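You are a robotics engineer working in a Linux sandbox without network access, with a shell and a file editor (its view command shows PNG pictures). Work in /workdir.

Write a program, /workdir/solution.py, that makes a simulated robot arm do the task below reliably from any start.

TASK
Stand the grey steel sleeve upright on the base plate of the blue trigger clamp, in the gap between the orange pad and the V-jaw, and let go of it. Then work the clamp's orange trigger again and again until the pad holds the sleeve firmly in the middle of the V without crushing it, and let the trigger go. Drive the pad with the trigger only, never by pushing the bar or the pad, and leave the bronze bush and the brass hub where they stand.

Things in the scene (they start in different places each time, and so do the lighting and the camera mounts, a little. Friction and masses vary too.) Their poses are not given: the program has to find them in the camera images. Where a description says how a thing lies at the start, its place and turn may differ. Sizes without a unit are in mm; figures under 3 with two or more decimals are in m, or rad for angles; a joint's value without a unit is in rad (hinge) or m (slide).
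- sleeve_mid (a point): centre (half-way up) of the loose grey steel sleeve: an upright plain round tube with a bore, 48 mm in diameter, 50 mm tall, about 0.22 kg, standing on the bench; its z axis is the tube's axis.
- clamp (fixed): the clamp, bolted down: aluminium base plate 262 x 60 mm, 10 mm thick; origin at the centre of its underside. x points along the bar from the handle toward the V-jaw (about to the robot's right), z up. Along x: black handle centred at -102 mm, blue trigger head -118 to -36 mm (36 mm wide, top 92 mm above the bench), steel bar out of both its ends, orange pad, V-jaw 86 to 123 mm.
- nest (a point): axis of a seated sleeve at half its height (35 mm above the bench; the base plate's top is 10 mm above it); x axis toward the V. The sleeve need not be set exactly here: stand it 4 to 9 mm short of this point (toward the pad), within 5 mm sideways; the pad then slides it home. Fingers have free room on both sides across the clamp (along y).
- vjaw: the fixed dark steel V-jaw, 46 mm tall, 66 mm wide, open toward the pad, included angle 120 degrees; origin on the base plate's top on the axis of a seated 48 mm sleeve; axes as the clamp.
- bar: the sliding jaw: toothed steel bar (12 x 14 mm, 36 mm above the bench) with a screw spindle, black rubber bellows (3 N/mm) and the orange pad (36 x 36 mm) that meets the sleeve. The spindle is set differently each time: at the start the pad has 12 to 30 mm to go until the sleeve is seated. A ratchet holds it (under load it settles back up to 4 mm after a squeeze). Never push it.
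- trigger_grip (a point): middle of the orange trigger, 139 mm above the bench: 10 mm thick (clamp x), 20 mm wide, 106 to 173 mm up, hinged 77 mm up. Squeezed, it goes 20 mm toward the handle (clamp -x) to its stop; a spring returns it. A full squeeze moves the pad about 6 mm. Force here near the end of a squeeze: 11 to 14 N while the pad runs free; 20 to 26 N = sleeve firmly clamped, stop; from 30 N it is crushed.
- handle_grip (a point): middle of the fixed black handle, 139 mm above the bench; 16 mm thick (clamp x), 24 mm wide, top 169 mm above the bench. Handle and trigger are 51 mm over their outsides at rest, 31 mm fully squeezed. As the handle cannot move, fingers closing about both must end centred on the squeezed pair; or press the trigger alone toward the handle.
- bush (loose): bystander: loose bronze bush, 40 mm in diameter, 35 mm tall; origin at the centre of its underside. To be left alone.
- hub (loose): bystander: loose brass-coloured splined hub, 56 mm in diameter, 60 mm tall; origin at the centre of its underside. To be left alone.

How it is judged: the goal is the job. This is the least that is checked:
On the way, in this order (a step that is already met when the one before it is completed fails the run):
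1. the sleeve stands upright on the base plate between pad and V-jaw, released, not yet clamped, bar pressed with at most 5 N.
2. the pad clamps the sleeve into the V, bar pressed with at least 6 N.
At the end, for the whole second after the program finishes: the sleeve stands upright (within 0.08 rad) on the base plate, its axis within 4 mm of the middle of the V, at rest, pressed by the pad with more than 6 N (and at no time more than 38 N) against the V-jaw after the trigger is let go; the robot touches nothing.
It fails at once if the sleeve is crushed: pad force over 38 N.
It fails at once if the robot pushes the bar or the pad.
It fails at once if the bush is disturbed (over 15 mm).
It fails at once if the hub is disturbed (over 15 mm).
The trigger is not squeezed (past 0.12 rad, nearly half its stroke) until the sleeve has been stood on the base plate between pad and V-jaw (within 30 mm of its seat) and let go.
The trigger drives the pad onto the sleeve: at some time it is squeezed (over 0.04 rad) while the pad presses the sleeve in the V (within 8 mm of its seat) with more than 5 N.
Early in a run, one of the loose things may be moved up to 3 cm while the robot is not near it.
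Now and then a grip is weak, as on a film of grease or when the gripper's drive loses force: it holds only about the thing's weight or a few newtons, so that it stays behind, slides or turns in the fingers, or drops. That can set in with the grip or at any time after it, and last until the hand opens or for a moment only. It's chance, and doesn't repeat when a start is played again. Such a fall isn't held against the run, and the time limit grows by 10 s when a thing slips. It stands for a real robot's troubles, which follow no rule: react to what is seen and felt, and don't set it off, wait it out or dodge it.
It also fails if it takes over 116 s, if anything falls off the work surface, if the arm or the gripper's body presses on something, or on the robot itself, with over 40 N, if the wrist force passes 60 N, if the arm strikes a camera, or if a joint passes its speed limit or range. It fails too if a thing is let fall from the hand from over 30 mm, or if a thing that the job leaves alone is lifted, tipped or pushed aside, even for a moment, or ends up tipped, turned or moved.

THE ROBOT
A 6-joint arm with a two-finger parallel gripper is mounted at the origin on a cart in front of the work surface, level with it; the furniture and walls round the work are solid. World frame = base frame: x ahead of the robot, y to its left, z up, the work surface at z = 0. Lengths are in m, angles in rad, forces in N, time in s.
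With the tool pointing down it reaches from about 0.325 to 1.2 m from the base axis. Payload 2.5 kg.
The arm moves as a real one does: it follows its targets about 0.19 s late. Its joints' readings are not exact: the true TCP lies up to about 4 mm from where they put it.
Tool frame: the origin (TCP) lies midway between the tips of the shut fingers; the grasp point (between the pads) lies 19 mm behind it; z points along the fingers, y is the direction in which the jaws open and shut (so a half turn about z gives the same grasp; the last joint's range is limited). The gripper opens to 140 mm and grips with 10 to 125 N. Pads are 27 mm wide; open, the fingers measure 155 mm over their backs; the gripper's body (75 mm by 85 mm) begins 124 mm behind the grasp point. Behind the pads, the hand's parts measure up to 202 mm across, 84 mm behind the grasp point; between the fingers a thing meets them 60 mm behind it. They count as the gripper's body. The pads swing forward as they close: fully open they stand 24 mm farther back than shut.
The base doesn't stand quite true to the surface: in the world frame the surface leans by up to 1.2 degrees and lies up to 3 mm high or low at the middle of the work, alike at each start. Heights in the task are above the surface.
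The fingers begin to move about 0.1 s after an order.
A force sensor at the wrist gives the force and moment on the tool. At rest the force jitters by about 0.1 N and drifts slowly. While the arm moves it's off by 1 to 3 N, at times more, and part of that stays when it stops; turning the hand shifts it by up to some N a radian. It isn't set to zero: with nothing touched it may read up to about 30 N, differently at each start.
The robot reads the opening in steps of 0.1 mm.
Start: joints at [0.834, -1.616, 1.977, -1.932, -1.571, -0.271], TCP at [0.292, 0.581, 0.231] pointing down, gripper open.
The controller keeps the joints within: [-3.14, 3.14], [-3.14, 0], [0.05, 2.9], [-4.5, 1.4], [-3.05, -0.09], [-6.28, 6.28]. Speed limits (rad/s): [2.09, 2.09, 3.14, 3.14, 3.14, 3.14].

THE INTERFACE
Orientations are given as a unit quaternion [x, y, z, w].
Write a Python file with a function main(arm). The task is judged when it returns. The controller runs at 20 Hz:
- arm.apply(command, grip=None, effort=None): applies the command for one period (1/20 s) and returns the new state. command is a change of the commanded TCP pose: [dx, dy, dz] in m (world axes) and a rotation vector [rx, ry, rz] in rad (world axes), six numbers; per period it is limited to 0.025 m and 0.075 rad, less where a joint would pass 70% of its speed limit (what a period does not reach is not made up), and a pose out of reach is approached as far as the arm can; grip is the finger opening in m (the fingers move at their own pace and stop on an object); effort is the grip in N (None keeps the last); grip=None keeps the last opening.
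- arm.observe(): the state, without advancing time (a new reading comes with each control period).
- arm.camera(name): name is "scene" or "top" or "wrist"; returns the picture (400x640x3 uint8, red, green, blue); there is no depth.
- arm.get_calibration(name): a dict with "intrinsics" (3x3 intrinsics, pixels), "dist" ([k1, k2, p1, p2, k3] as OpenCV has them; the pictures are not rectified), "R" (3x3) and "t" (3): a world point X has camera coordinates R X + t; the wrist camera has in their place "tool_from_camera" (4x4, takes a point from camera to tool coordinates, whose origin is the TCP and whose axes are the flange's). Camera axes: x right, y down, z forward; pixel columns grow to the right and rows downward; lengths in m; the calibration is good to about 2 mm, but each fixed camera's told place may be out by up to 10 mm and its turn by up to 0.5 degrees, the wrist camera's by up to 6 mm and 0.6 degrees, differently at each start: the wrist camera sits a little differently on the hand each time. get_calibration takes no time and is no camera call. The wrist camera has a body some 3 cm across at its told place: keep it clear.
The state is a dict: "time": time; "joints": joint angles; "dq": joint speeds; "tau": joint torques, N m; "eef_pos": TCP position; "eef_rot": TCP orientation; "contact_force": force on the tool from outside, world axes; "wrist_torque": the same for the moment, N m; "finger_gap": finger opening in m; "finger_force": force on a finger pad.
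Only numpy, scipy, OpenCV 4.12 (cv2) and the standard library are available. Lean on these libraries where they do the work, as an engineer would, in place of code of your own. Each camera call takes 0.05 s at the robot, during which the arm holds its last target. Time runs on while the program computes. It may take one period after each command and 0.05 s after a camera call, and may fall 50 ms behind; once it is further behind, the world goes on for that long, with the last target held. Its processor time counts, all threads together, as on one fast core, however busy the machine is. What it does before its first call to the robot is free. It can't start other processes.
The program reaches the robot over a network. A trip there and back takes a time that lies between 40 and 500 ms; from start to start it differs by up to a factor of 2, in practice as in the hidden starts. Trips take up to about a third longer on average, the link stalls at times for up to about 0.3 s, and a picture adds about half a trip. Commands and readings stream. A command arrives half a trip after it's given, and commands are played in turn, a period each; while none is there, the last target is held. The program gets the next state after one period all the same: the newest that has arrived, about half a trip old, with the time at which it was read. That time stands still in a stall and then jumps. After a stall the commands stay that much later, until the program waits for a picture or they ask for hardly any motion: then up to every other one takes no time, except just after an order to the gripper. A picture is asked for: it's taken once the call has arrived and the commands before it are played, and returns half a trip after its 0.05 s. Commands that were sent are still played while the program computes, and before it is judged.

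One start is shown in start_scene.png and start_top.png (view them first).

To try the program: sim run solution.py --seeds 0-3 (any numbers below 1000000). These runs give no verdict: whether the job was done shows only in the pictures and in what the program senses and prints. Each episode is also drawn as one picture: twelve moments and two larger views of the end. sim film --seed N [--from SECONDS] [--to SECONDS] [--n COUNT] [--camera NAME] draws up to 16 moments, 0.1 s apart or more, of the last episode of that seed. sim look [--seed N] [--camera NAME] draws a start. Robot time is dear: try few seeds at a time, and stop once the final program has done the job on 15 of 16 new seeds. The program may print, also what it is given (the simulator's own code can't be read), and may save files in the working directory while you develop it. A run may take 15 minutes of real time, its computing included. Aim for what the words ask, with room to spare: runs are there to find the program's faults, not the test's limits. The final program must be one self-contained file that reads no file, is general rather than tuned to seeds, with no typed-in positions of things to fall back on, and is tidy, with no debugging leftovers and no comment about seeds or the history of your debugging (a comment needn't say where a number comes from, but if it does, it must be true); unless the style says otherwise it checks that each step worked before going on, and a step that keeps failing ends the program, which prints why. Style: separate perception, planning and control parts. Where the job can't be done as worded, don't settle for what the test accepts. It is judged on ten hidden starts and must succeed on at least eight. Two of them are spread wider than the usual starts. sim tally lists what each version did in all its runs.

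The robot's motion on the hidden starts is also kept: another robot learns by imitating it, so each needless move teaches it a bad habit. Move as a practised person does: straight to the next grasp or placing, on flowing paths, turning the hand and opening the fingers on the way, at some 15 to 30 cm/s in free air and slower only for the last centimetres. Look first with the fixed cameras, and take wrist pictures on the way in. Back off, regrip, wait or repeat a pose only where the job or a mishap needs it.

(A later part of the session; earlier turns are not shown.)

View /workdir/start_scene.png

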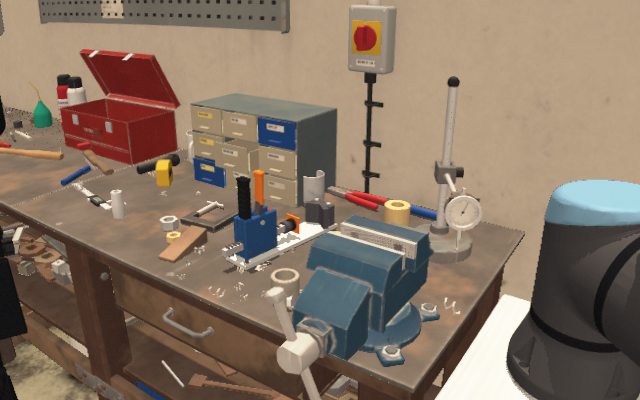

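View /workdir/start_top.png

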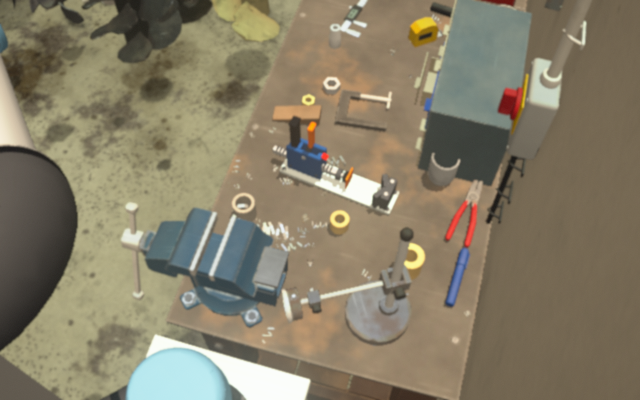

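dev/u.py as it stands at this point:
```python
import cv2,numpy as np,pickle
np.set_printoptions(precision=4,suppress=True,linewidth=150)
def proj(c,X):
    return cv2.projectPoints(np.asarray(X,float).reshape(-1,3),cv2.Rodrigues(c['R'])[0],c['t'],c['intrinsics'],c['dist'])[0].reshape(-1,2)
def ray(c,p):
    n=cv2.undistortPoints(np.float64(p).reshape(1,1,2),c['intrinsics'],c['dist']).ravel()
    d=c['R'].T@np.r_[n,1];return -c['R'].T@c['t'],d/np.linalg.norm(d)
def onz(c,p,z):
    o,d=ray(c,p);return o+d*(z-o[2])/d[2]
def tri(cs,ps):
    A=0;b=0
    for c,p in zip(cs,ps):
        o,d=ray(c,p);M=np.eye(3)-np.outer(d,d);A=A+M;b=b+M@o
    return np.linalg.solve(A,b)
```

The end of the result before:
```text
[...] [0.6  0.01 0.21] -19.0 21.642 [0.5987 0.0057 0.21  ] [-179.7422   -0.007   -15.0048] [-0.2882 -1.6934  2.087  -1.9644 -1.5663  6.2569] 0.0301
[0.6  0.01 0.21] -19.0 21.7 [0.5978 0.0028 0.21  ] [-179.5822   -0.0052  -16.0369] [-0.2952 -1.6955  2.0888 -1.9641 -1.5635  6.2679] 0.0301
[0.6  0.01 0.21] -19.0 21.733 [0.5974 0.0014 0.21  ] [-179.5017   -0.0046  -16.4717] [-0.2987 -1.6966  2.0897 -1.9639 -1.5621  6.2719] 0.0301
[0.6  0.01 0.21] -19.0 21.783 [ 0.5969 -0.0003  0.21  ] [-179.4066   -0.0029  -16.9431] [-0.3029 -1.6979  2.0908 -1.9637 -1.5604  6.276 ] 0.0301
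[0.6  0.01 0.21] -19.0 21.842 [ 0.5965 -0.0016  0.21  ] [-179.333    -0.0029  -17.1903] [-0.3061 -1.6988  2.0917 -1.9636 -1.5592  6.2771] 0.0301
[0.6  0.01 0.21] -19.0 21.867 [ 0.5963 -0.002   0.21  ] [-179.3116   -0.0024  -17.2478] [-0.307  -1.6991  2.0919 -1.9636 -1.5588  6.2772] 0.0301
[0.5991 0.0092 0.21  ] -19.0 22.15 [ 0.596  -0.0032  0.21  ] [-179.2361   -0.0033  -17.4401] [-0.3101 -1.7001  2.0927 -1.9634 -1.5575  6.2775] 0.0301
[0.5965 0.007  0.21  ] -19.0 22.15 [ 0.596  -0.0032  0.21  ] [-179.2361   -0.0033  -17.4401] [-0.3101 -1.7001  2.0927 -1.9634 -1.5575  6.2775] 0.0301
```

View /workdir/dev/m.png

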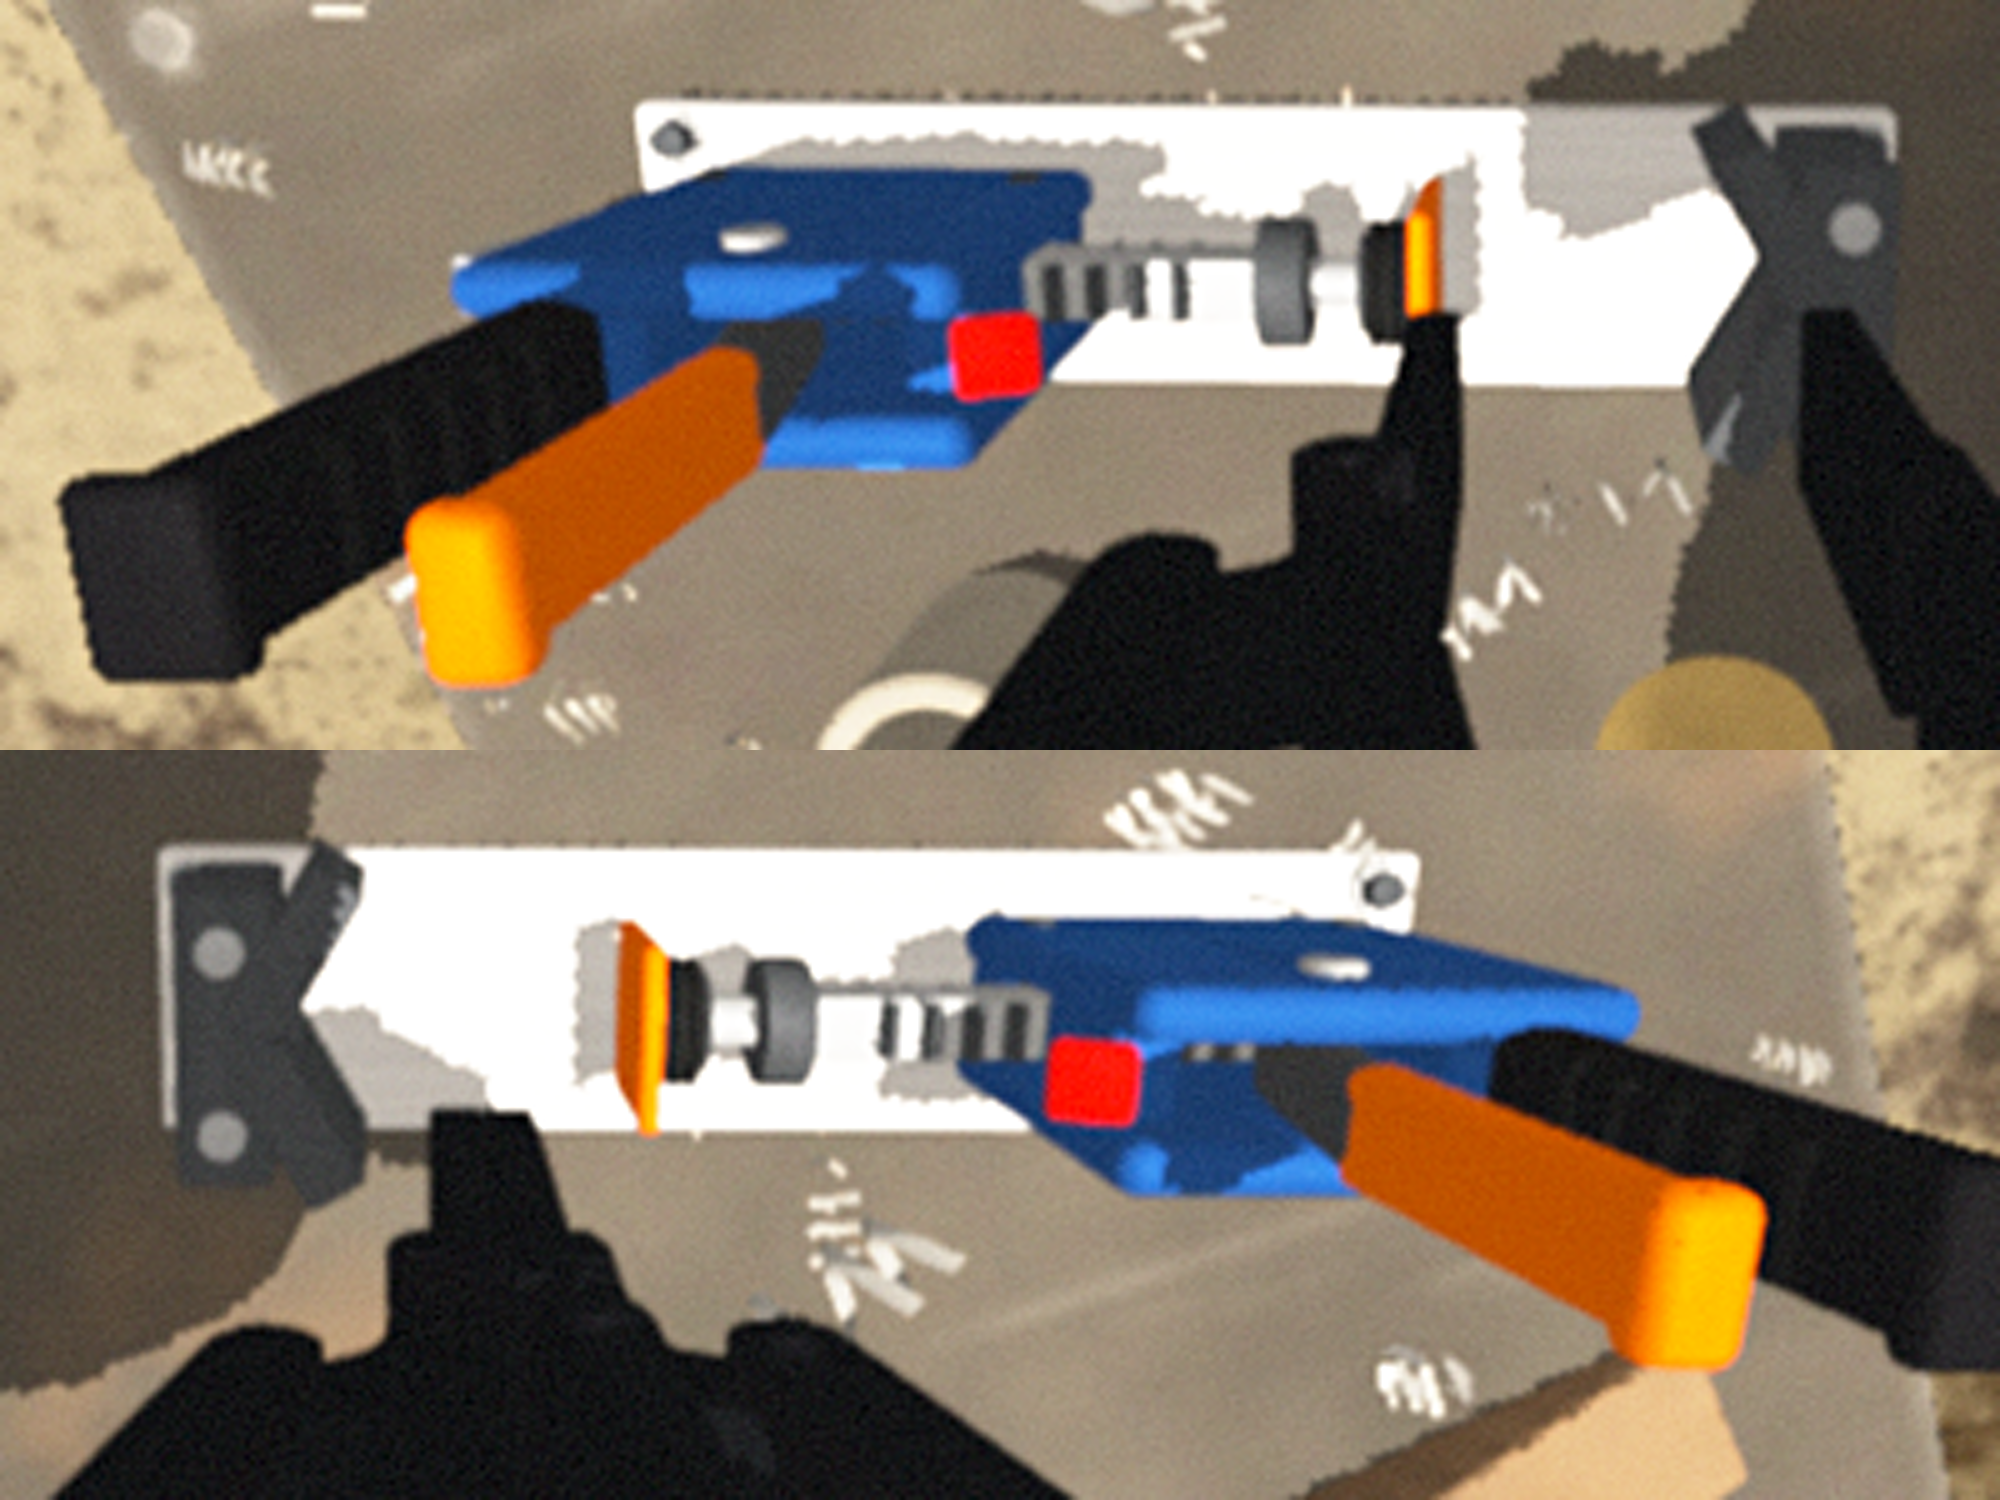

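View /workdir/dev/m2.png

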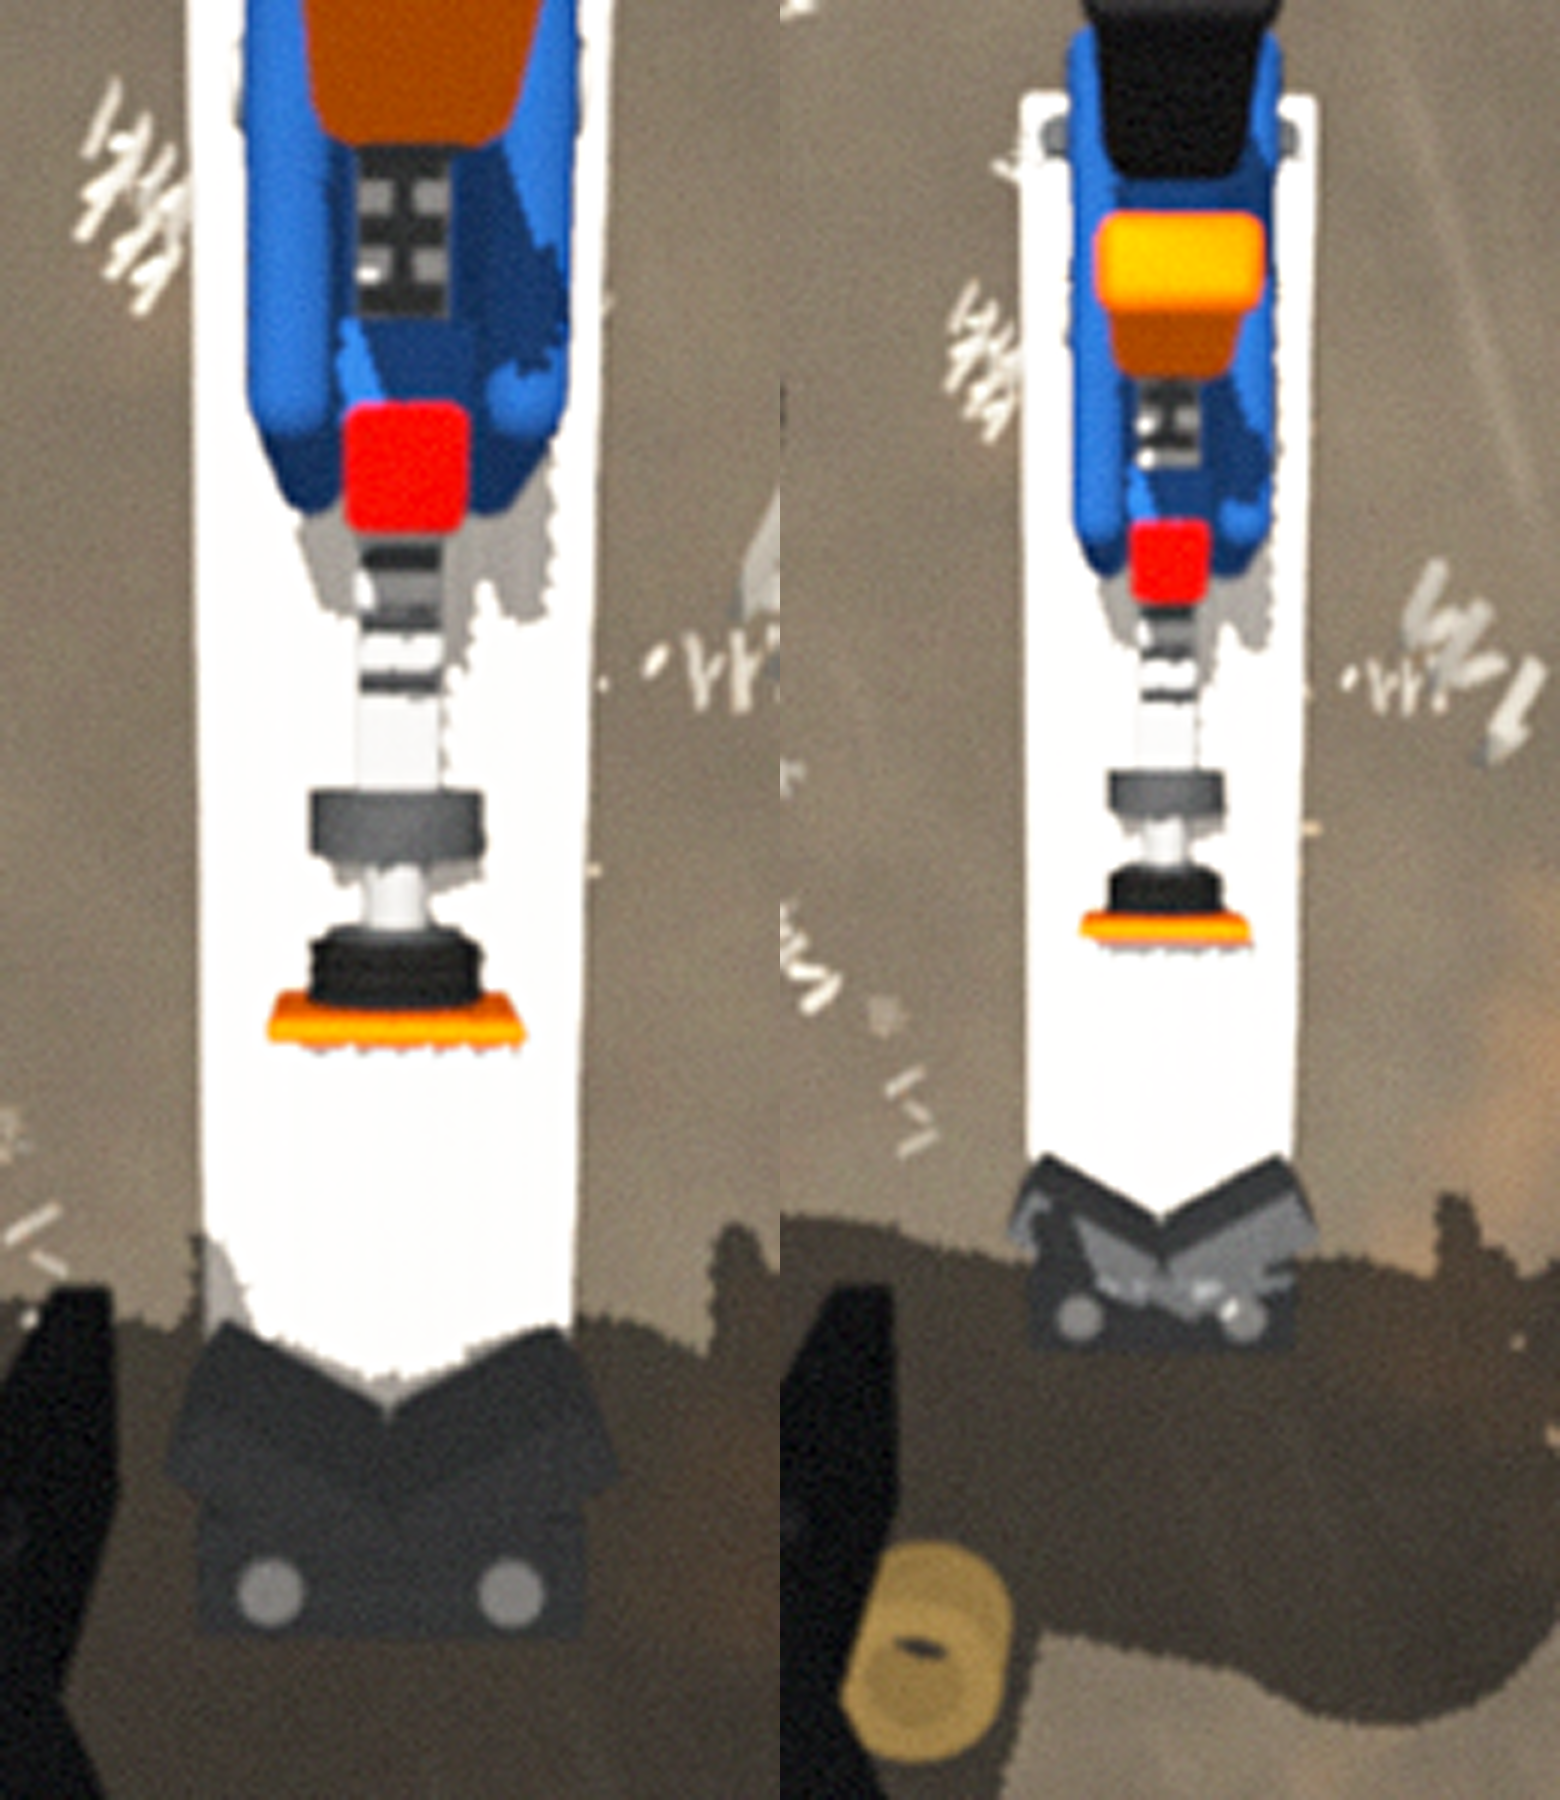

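```bash
cd /workdir/dev; cat > ba.py <<'E'
from u import *
from scipy.spatial.transform import Rotation as Rot
from scipy.optimize import least_squares
d=pickle.load(open('../data/survey.pkl','rb'));W=d['cal']['wrist']
def cam(i,e):
    s=d['pics'][i][2];T=np.eye(4);T[:3,:3]=Rot.from_quat(s['eef_rot']).as_matrix();T[:3,3]=s['eef_pos']
    C=W['tool_from_camera'].copy();C[:3,:3]=Rot.from_rotvec(e[3:]).as_matrix()@C[:3,:3];C[:3,3]+=e[:3]
    M=np.linalg.inv(T@C);return dict(R=M[:3,:3],t=M[:3,3],intrinsics=W['intrinsics'],dist=W['dist'])
raw={3:((10,150),(0,0),5,dict(boltP=(1853,229),cMP=(637,100),cPP=(1897,110),trig=(467,595),hand=(140,578),screwP=(672,138),pinP=(752,237))),
4:((240,140),(0,750),5,dict(boltM=(218,953),boltP=(222,1137),cPM=(158,845),cMM=(1419,853),trig=(1705,1275),screwM=(1383,888),pinM=(1335,967))),
2:((260,0),(0,0),6,dict(boltM=(270,1592),boltP=(511,1592),apex=(388,1415),tipM=(222,1325),tipP=(558,1325),wingM=(165,1472),wingP=(622,1472),backM=(197,1638),backP=(584,1638))),
1:((260,0),(780,0),6,dict(boltM=(1078,1319),boltP=(1242,1320),apex=(1162,1218),apexT=(1162,1262),tipM=(1047,1155),tipP=(1282,1155),trig=(1181,260),cMM=(1020,95),cMP=(1317,95)))}
obs=[]
for i,(o,off,k,ps) in raw.items():
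    for n,p in ps.items(): obs.append((i,n,np.array(o)+(np.array(p)-off+.5)/k-.5))
for i in range(1,10):
    im=d['pics'][i][0].astype(int);m=((im[...,0]>200)&(im[...,1]<50)).astype(np.uint8)
    n,l,st,ce=cv2.connectedComponentsWithStats(m)
    for j in range(1,n):
        if 60<st[j,4]<600 and abs(st[j,2]-st[j,3])<3: obs.append((i,'red',ce[j]));print(i,st[j])
obs+=[(9,'hand',(196,151)),(9,'trig',(240,155)),(6,'hand',(344,207))]
g=dict(bolt=[115,17,56],trig=[-64,0,173],hand=[-102,0,169],red=[-30,0,70],apex=[100,0,10],apexT=[100,0,56],tip=[86,27,10],screw=[-123,22,12],pin=[-64,18,77],wing=[95,33,56],back=[123,28,56])
free=[(k,a) for k in g for a in range(3) if not (a==1 and g[k][1]==0) and not (a==2 and k in('apex','tip','apexT','wing','back'))]
def model(x):
    G={k:np.array(v,float) for k,v in g.items()}
    for (k,a),v in zip(free,x[12:]):G[k][a]=v
    P={}
    for k,v in G.items(): P[k]=v;P[k+'P']=v;P[k+'M']=v*[1,-1,1]
    for a in 'MP':
        for b in 'MP':P['c'+a+b]=np.array([131*(1 if a=='P' else -1),30*(1 if b=='P' else -1),10.])
    return G,P
def f(x):
    G,P=model(x);R=Rot.from_euler('z',x[9])*Rot.from_rotvec([x[10],x[11],0])
    return np.concatenate([proj(cam(i,x[:6]),R.apply(P[n]/1e3)+x[6:9])[0]-p for i,n,p in obs]+[x[:3]/.01,x[3:6]/.01])
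x0=np.r_[np.zeros(6),.57,-.078,0,np.radians(-109),0,0,[g[k][a] for k,a in free]]
r=least_squares(f,x0,x_scale='jac',loss='soft_l1');print(r.x[:12],np.sqrt(np.mean(r.fun**2)));print(model(r.x)[0])
for (i,n,p),e in zip(obs,r.fun.reshape(-1,2)):print(i,n,e.round(1),end='; ')
np.save('ba.npy',r.x[:12])
z=lambda im,k:cv2.resize(im,None,fx=k,fy=k,interpolation=cv2.INTER_CUBIC)
s0=pickle.load(open('../data/s0.pkl','rb'))
g_=lambda im:(255*(im/255.)**.5).astype(np.uint8)
cv2.imwrite('m.png',np.vstack([z(g_(s0['img']['wrist'][200:400,:,::-1]),3),z(g_(d['pics'][7][0][200:400,:,::-1]),3),z(g_(d['pics'][9][0][200:400,:,::-1]),3)]))
E
python3 ba.py
```

View /workdir/dev/m.png

```text
1 [319  87  12  13 147]
2 [318  67  20  22 401]
3 [200 213  18  17 263]
4 [450 198  18  17 277]
5 [356 178  11  12 126]
8 [366 190  10  12  77]
9 [283 141  12  13 143]
[ 0.0005 -0.0022 -0.0002 -0.0052  0.0068  0.0081  0.5649 -0.0772 -0.0006 -1.9173  0.0068 -0.007 ] 0.5007477155008141
{'bolt': array([113.7465,  16.9108,  61.2953]), 'trig': array([-63.4804,   0.    , 173.9887]), 'hand': array([-101.8244,    0.    ,  170.9697]), 'red': array([-33.9497,   0.    ,  84.6961]), 'apex': array([105.5676,   0.    ,  10.    ]), 'apexT': array([103.1933,   0.    ,  56.    ]), 'tip': array([90.2695, 27.4154, 10.    ]), 'screw': array([-126.1442,   22.0458,    7.1487]), 'pin': array([-76.1827,  17.8912,  77.0514]), 'wing': array([97.823 , 32.3247, 56.    ]), 'back': array([123.1437,  27.8855,  56.    ])}
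3 boltP [ 0.5 -0.2]; 3 cMP [0.1 0.3]; 3 cPP [-0.1  0.2]; 3 trig [-0.4 -0.5]; 3 hand [0.5 0.4]; 3 screwP [ 0.1 -0.2]; 3 pinP [ 0.1 -0.2]; 4 boltM [ 0.3 -0. ]; 4 boltP [ 0.1 -0.2]; 4 cPM [0.2 0.5]; 4 cMM [ 0.3 -0. ]; 4 trig [-0.4  1.2]; 4 screwM [0.1 0.2]; 4 pinM [0.1 0.2]; 2 boltM [0.3 0. ]; 2 boltP [0.3 0.3]; 2 apex [ 0.1 -0.2]; 2 tipM [ 0.1 -0.2]; 2 tipP [-0.2  0.2]; 2 wingM [-0.1 -0.3]; 2 wingP [-0.1  0.3]; 2 backM [ 0.1 -0.2]; 2 backP [0.1 0.2]; 1 boltM [-0.  -0.2]; 1 boltP [ 0.  -0.2]; 1 apex [-0.5  0.3]; 1 apexT [-0.3 -0. ]; 1 tipM [-1.2 -0.2]; 1 tipP [-0.5  0.1]; 1 trig [-0.6 -0.2]; 1 cMM [0.3 0.1]; 1 cMP [-0.3  0.5]; 1 red [-0.3 -0.2]; 2 red [ 0.1 -0.5]; 3 red [-0.1 -0.7]; 4 red [ 0.4 -0.2]; 5 red [-0.5 -0.2]; 8 red [ 2.2 -0.3]; 9 red [ 0.2 -0.1]; 9 hand [-1.8  1.9]; 9 trig [ 0.1 -0.2]; 6 hand [-0.2 -0.6];
```

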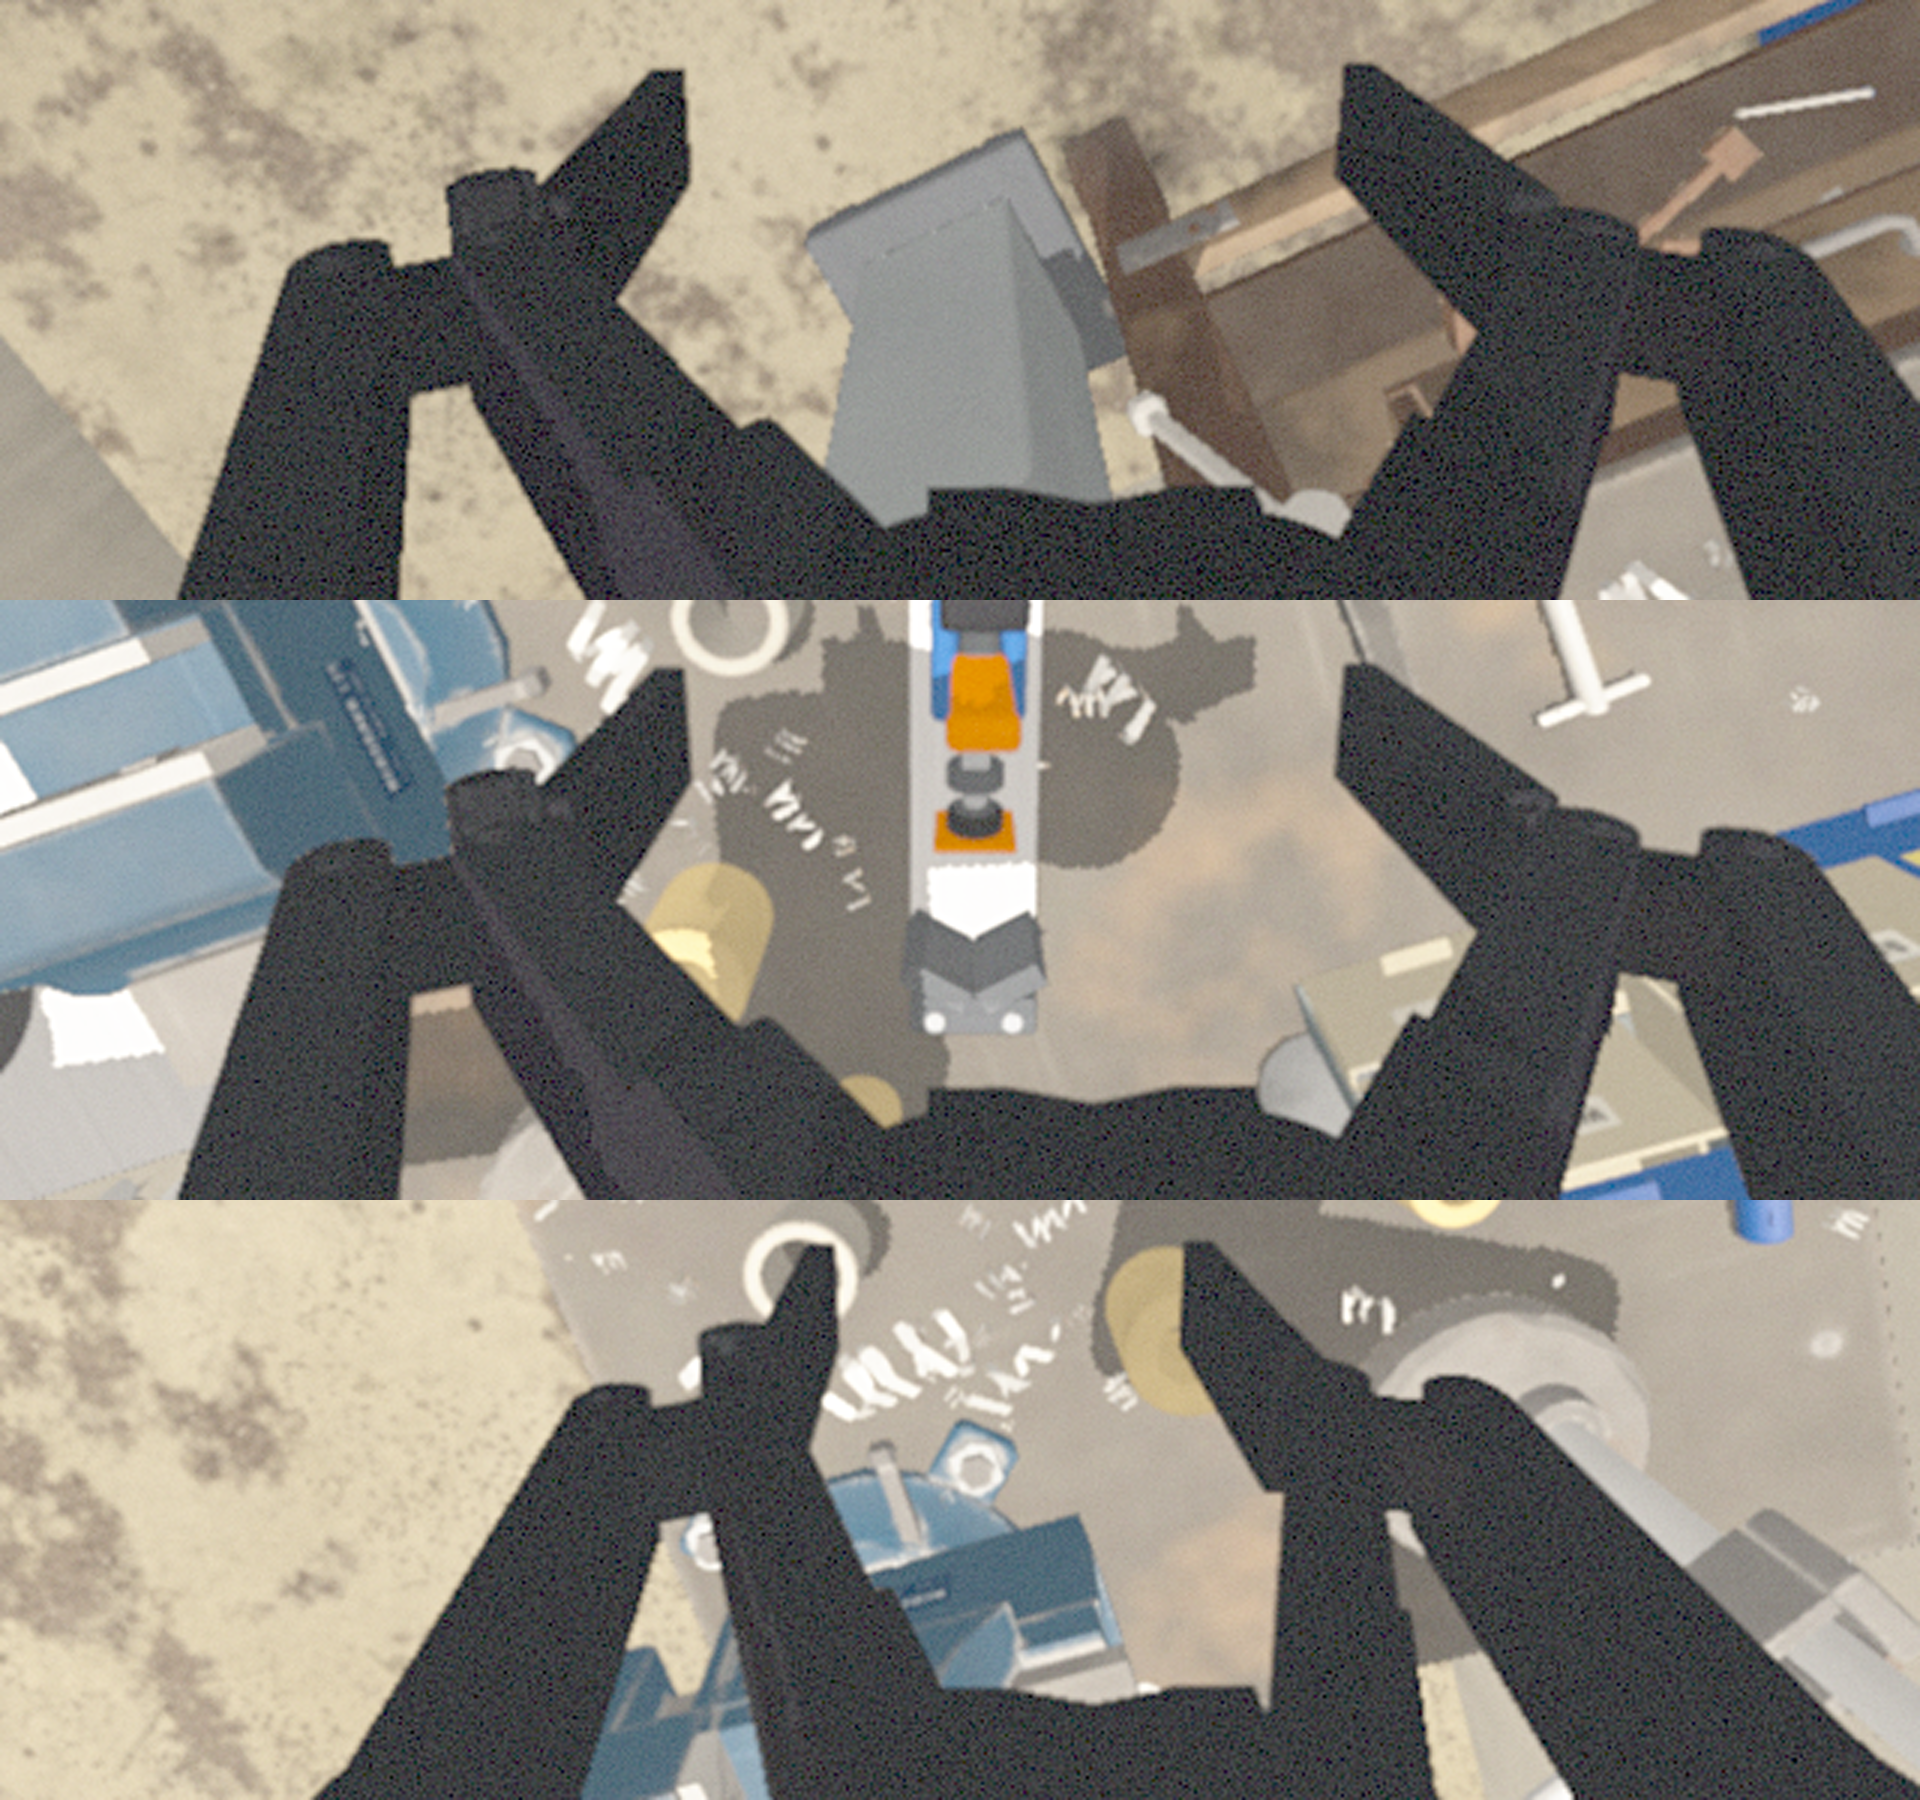

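```bash
cd /workdir/dev; cat >> ba.py <<'E'
print()
for i,p in ((0,(324,178)),(1,(227.5,52)),(4,(487,81.5)),(6,(305,93.5))): print(onz(cam(i,r.x[:6]),p,.05))
C=W['tool_from_camera'].copy();e=r.x[:6];C[:3,:3]=Rot.from_rotvec(e[3:]).as_matrix()@C[:3,:3];C[:3,3]+=e[:3];M=np.linalg.inv(C);c=dict(R=M[:3,:3],t=M[:3,3],intrinsics=W['intrinsics'],dist=W['dist'])
for z,ps in((-.024,[(683,70),(690,180),(1345,64),(1337,175),(652,71),(1372,64)]),(-.007,[(834,45),(838,148),(1186,41),(1182,145)])):
  for p in ps: print(onz(c,(np.array(p)+.5)/3-.5+[0,200],z)*1e3)
E
python3 ba.py | tail -14
```

```text
[0.4886 0.0376 0.05  ]
[0.4887 0.0361 0.05  ]
[0.4895 0.0171 0.05  ]
[0.4913 0.0192 0.05  ]
[ 11.3254 -71.1599 -24.    ]
[-14.1111 -71.3678 -24.    ]
[ 11.243   71.7299 -24.    ]
[-14.4434  71.8853 -24.    ]
[ 11.1743 -77.8277 -24.    ]
[ 11.1905  77.5451 -24.    ]
[ 11.5975 -40.7242  -7.    ]
[-13.9557 -40.6971  -7.    ]
[11.7509 41.3402 -7.    ]
[-14.0529  41.4314  -7.    ]
```

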